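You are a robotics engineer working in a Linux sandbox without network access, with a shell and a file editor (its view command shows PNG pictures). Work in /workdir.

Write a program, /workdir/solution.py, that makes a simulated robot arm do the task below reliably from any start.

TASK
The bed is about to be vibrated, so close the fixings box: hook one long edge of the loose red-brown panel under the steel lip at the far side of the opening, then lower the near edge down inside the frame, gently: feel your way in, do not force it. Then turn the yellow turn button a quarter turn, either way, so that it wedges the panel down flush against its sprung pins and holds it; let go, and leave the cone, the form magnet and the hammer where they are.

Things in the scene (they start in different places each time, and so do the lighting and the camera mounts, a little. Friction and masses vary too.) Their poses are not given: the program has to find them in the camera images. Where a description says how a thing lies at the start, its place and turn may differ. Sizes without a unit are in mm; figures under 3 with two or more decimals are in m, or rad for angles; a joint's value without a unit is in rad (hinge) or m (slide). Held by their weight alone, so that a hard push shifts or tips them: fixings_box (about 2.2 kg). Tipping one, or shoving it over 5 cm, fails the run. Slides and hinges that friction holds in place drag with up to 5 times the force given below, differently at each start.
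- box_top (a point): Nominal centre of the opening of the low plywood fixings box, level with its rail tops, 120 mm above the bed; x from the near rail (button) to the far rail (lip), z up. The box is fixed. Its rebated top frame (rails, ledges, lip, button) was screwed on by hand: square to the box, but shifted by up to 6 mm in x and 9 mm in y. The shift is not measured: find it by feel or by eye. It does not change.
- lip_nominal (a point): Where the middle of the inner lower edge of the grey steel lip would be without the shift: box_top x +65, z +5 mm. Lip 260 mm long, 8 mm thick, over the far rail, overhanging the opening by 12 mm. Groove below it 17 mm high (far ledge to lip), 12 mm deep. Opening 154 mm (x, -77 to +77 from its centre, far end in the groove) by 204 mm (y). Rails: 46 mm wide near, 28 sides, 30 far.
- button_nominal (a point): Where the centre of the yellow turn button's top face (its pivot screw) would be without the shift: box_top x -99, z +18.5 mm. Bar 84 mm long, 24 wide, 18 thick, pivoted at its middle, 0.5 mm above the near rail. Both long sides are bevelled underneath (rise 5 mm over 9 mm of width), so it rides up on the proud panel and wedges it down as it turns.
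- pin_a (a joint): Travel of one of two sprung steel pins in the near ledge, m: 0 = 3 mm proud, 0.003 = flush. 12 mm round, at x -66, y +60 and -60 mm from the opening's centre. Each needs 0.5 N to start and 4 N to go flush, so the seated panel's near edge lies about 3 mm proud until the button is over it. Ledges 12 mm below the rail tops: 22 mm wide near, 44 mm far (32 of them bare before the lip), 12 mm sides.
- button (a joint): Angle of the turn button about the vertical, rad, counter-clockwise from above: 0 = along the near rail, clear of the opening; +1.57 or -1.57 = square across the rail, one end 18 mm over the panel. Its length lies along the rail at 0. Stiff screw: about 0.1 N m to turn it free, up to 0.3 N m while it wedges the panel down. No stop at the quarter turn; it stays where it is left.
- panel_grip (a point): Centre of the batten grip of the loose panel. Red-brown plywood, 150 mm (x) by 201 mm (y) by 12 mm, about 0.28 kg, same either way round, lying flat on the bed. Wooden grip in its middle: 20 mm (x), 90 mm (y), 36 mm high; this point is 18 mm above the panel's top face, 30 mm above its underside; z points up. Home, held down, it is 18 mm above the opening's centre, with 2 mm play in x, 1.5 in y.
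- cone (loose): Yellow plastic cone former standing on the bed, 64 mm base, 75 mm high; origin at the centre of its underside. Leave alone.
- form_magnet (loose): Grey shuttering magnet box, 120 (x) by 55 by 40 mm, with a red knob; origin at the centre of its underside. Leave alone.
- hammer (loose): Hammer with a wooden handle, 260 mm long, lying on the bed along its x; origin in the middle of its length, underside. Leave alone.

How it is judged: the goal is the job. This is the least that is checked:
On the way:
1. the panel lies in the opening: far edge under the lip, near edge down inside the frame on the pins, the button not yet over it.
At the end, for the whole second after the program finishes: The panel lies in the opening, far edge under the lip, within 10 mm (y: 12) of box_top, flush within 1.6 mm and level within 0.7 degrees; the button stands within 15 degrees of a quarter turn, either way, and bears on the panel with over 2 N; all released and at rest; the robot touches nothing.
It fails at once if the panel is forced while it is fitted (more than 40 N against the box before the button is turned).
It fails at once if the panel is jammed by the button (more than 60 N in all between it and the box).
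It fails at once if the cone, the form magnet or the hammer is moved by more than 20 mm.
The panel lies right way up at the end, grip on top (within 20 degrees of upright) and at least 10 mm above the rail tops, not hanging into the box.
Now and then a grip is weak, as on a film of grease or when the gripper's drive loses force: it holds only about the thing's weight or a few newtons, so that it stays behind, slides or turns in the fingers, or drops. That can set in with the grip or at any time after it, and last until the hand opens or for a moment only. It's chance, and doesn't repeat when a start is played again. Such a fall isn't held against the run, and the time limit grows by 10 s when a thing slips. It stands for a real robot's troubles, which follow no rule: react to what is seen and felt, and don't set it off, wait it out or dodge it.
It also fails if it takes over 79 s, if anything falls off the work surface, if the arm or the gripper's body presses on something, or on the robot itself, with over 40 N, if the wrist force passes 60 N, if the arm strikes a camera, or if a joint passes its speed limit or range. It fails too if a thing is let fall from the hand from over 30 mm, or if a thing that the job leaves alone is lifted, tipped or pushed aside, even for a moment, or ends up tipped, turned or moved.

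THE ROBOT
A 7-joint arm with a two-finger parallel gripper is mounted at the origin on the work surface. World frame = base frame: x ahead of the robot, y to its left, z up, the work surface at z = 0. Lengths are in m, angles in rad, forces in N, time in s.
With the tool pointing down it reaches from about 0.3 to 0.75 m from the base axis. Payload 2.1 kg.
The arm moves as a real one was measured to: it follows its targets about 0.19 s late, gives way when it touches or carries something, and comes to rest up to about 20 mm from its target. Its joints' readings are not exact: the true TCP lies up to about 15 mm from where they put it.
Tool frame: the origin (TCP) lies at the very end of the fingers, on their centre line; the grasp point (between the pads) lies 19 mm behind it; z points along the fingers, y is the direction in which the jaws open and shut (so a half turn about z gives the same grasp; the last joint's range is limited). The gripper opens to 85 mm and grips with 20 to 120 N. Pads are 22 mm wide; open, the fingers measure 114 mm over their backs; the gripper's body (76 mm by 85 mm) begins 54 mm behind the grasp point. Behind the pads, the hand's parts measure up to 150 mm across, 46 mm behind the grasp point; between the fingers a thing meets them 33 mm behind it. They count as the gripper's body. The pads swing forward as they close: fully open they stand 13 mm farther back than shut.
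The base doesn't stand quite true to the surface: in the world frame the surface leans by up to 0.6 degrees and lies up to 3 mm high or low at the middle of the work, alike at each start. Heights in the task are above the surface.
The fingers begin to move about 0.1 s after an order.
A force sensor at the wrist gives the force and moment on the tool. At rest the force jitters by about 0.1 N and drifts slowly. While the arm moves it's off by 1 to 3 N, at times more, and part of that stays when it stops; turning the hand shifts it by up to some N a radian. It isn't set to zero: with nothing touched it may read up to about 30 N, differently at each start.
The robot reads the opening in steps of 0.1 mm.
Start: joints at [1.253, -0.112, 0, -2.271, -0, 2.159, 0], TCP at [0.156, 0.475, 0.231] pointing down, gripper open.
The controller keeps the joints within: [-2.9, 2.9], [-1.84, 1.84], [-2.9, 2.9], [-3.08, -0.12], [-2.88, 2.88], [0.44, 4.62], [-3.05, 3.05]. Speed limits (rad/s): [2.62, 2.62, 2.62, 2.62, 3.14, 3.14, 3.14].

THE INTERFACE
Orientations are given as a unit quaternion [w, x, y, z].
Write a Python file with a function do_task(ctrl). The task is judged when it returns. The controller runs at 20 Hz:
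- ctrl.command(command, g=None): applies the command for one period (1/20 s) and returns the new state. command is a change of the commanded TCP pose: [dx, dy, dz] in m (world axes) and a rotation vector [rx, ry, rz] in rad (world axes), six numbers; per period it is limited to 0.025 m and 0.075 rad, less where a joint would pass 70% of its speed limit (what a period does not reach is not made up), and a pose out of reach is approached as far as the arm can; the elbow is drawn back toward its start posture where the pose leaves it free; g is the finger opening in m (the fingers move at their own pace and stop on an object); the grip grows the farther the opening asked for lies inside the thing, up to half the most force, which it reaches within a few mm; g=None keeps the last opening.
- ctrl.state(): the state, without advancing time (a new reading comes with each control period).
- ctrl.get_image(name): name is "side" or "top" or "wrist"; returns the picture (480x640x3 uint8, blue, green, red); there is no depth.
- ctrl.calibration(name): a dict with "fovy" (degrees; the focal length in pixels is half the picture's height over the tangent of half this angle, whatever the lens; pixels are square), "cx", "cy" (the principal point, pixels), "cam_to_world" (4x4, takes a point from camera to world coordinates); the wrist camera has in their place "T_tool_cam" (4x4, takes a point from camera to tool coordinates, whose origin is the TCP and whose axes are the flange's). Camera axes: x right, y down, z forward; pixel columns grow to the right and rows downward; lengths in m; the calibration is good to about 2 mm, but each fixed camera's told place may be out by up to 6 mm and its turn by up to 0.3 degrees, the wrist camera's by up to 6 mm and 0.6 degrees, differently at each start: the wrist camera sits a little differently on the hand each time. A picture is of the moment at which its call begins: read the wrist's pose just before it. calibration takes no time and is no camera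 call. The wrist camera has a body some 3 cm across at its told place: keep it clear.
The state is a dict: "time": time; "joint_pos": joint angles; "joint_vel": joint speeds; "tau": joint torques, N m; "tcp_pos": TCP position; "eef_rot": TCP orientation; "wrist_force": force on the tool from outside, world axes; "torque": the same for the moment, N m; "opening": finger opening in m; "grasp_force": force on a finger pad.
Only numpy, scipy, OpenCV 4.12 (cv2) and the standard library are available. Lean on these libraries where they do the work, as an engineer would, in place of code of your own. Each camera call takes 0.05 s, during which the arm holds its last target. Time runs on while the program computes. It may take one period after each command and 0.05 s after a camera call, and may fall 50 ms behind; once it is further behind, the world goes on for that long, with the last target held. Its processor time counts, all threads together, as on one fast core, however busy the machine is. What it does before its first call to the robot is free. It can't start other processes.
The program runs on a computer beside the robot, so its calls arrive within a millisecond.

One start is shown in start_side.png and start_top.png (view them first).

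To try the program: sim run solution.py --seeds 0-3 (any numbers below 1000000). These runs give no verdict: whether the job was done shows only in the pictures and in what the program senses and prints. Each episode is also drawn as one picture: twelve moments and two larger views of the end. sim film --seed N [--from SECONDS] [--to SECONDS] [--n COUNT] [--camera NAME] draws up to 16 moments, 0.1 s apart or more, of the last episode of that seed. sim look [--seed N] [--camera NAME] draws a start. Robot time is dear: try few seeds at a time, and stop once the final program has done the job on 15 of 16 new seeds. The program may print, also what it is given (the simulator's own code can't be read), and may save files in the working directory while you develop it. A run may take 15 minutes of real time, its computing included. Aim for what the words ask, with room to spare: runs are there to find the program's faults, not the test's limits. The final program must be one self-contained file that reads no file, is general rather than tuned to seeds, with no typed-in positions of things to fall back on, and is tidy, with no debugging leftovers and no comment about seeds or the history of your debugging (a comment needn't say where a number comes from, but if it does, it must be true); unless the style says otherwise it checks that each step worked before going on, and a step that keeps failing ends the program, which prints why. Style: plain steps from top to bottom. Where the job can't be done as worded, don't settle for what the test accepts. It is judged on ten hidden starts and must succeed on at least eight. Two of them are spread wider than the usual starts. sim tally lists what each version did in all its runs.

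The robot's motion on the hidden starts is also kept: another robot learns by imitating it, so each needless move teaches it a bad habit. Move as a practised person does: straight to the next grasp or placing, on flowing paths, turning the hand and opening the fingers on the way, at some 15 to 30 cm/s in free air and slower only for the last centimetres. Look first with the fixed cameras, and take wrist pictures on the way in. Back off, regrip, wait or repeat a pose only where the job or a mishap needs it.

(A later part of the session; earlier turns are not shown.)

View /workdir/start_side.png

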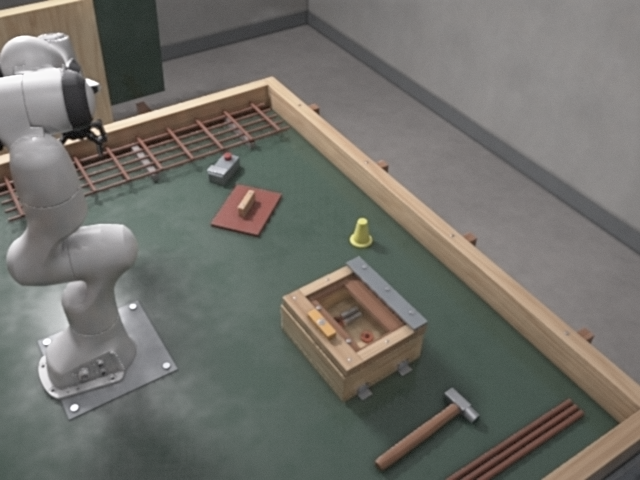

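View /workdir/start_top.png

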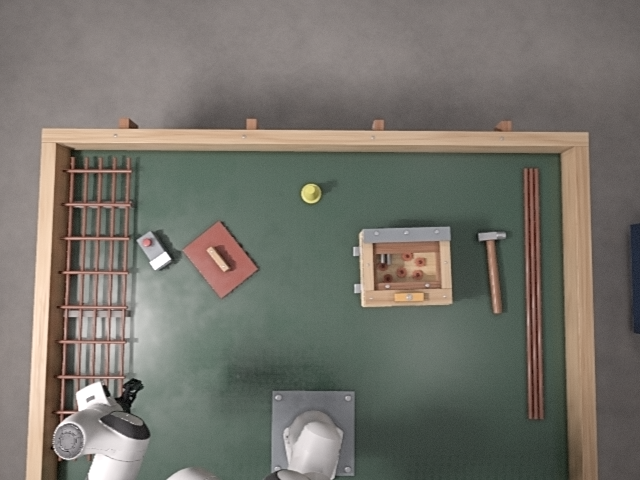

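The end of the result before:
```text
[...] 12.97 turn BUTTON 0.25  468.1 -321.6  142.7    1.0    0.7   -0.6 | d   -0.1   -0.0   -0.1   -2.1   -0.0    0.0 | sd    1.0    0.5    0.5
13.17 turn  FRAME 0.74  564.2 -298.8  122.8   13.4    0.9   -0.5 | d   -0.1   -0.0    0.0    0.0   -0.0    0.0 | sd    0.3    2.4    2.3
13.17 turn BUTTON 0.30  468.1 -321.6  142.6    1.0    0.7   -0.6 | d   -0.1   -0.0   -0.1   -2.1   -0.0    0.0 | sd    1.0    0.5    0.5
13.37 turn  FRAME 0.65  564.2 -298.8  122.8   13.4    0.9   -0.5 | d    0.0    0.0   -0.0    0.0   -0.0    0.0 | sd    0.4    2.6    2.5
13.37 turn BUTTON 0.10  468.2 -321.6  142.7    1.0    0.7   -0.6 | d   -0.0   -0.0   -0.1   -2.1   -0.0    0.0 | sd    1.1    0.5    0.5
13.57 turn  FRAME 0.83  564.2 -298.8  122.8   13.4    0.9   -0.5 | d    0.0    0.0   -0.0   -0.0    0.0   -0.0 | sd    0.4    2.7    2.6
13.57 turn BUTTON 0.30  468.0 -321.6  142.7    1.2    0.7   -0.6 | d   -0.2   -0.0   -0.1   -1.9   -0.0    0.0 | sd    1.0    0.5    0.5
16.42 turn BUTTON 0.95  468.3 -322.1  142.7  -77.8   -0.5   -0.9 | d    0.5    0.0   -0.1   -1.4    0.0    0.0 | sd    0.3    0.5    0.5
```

View /workdir/pics/film_5_1.png

```bash
cd /workdir; python3 dev/show.py last i 6.7 17 4
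```

View /workdir/pics/m.png

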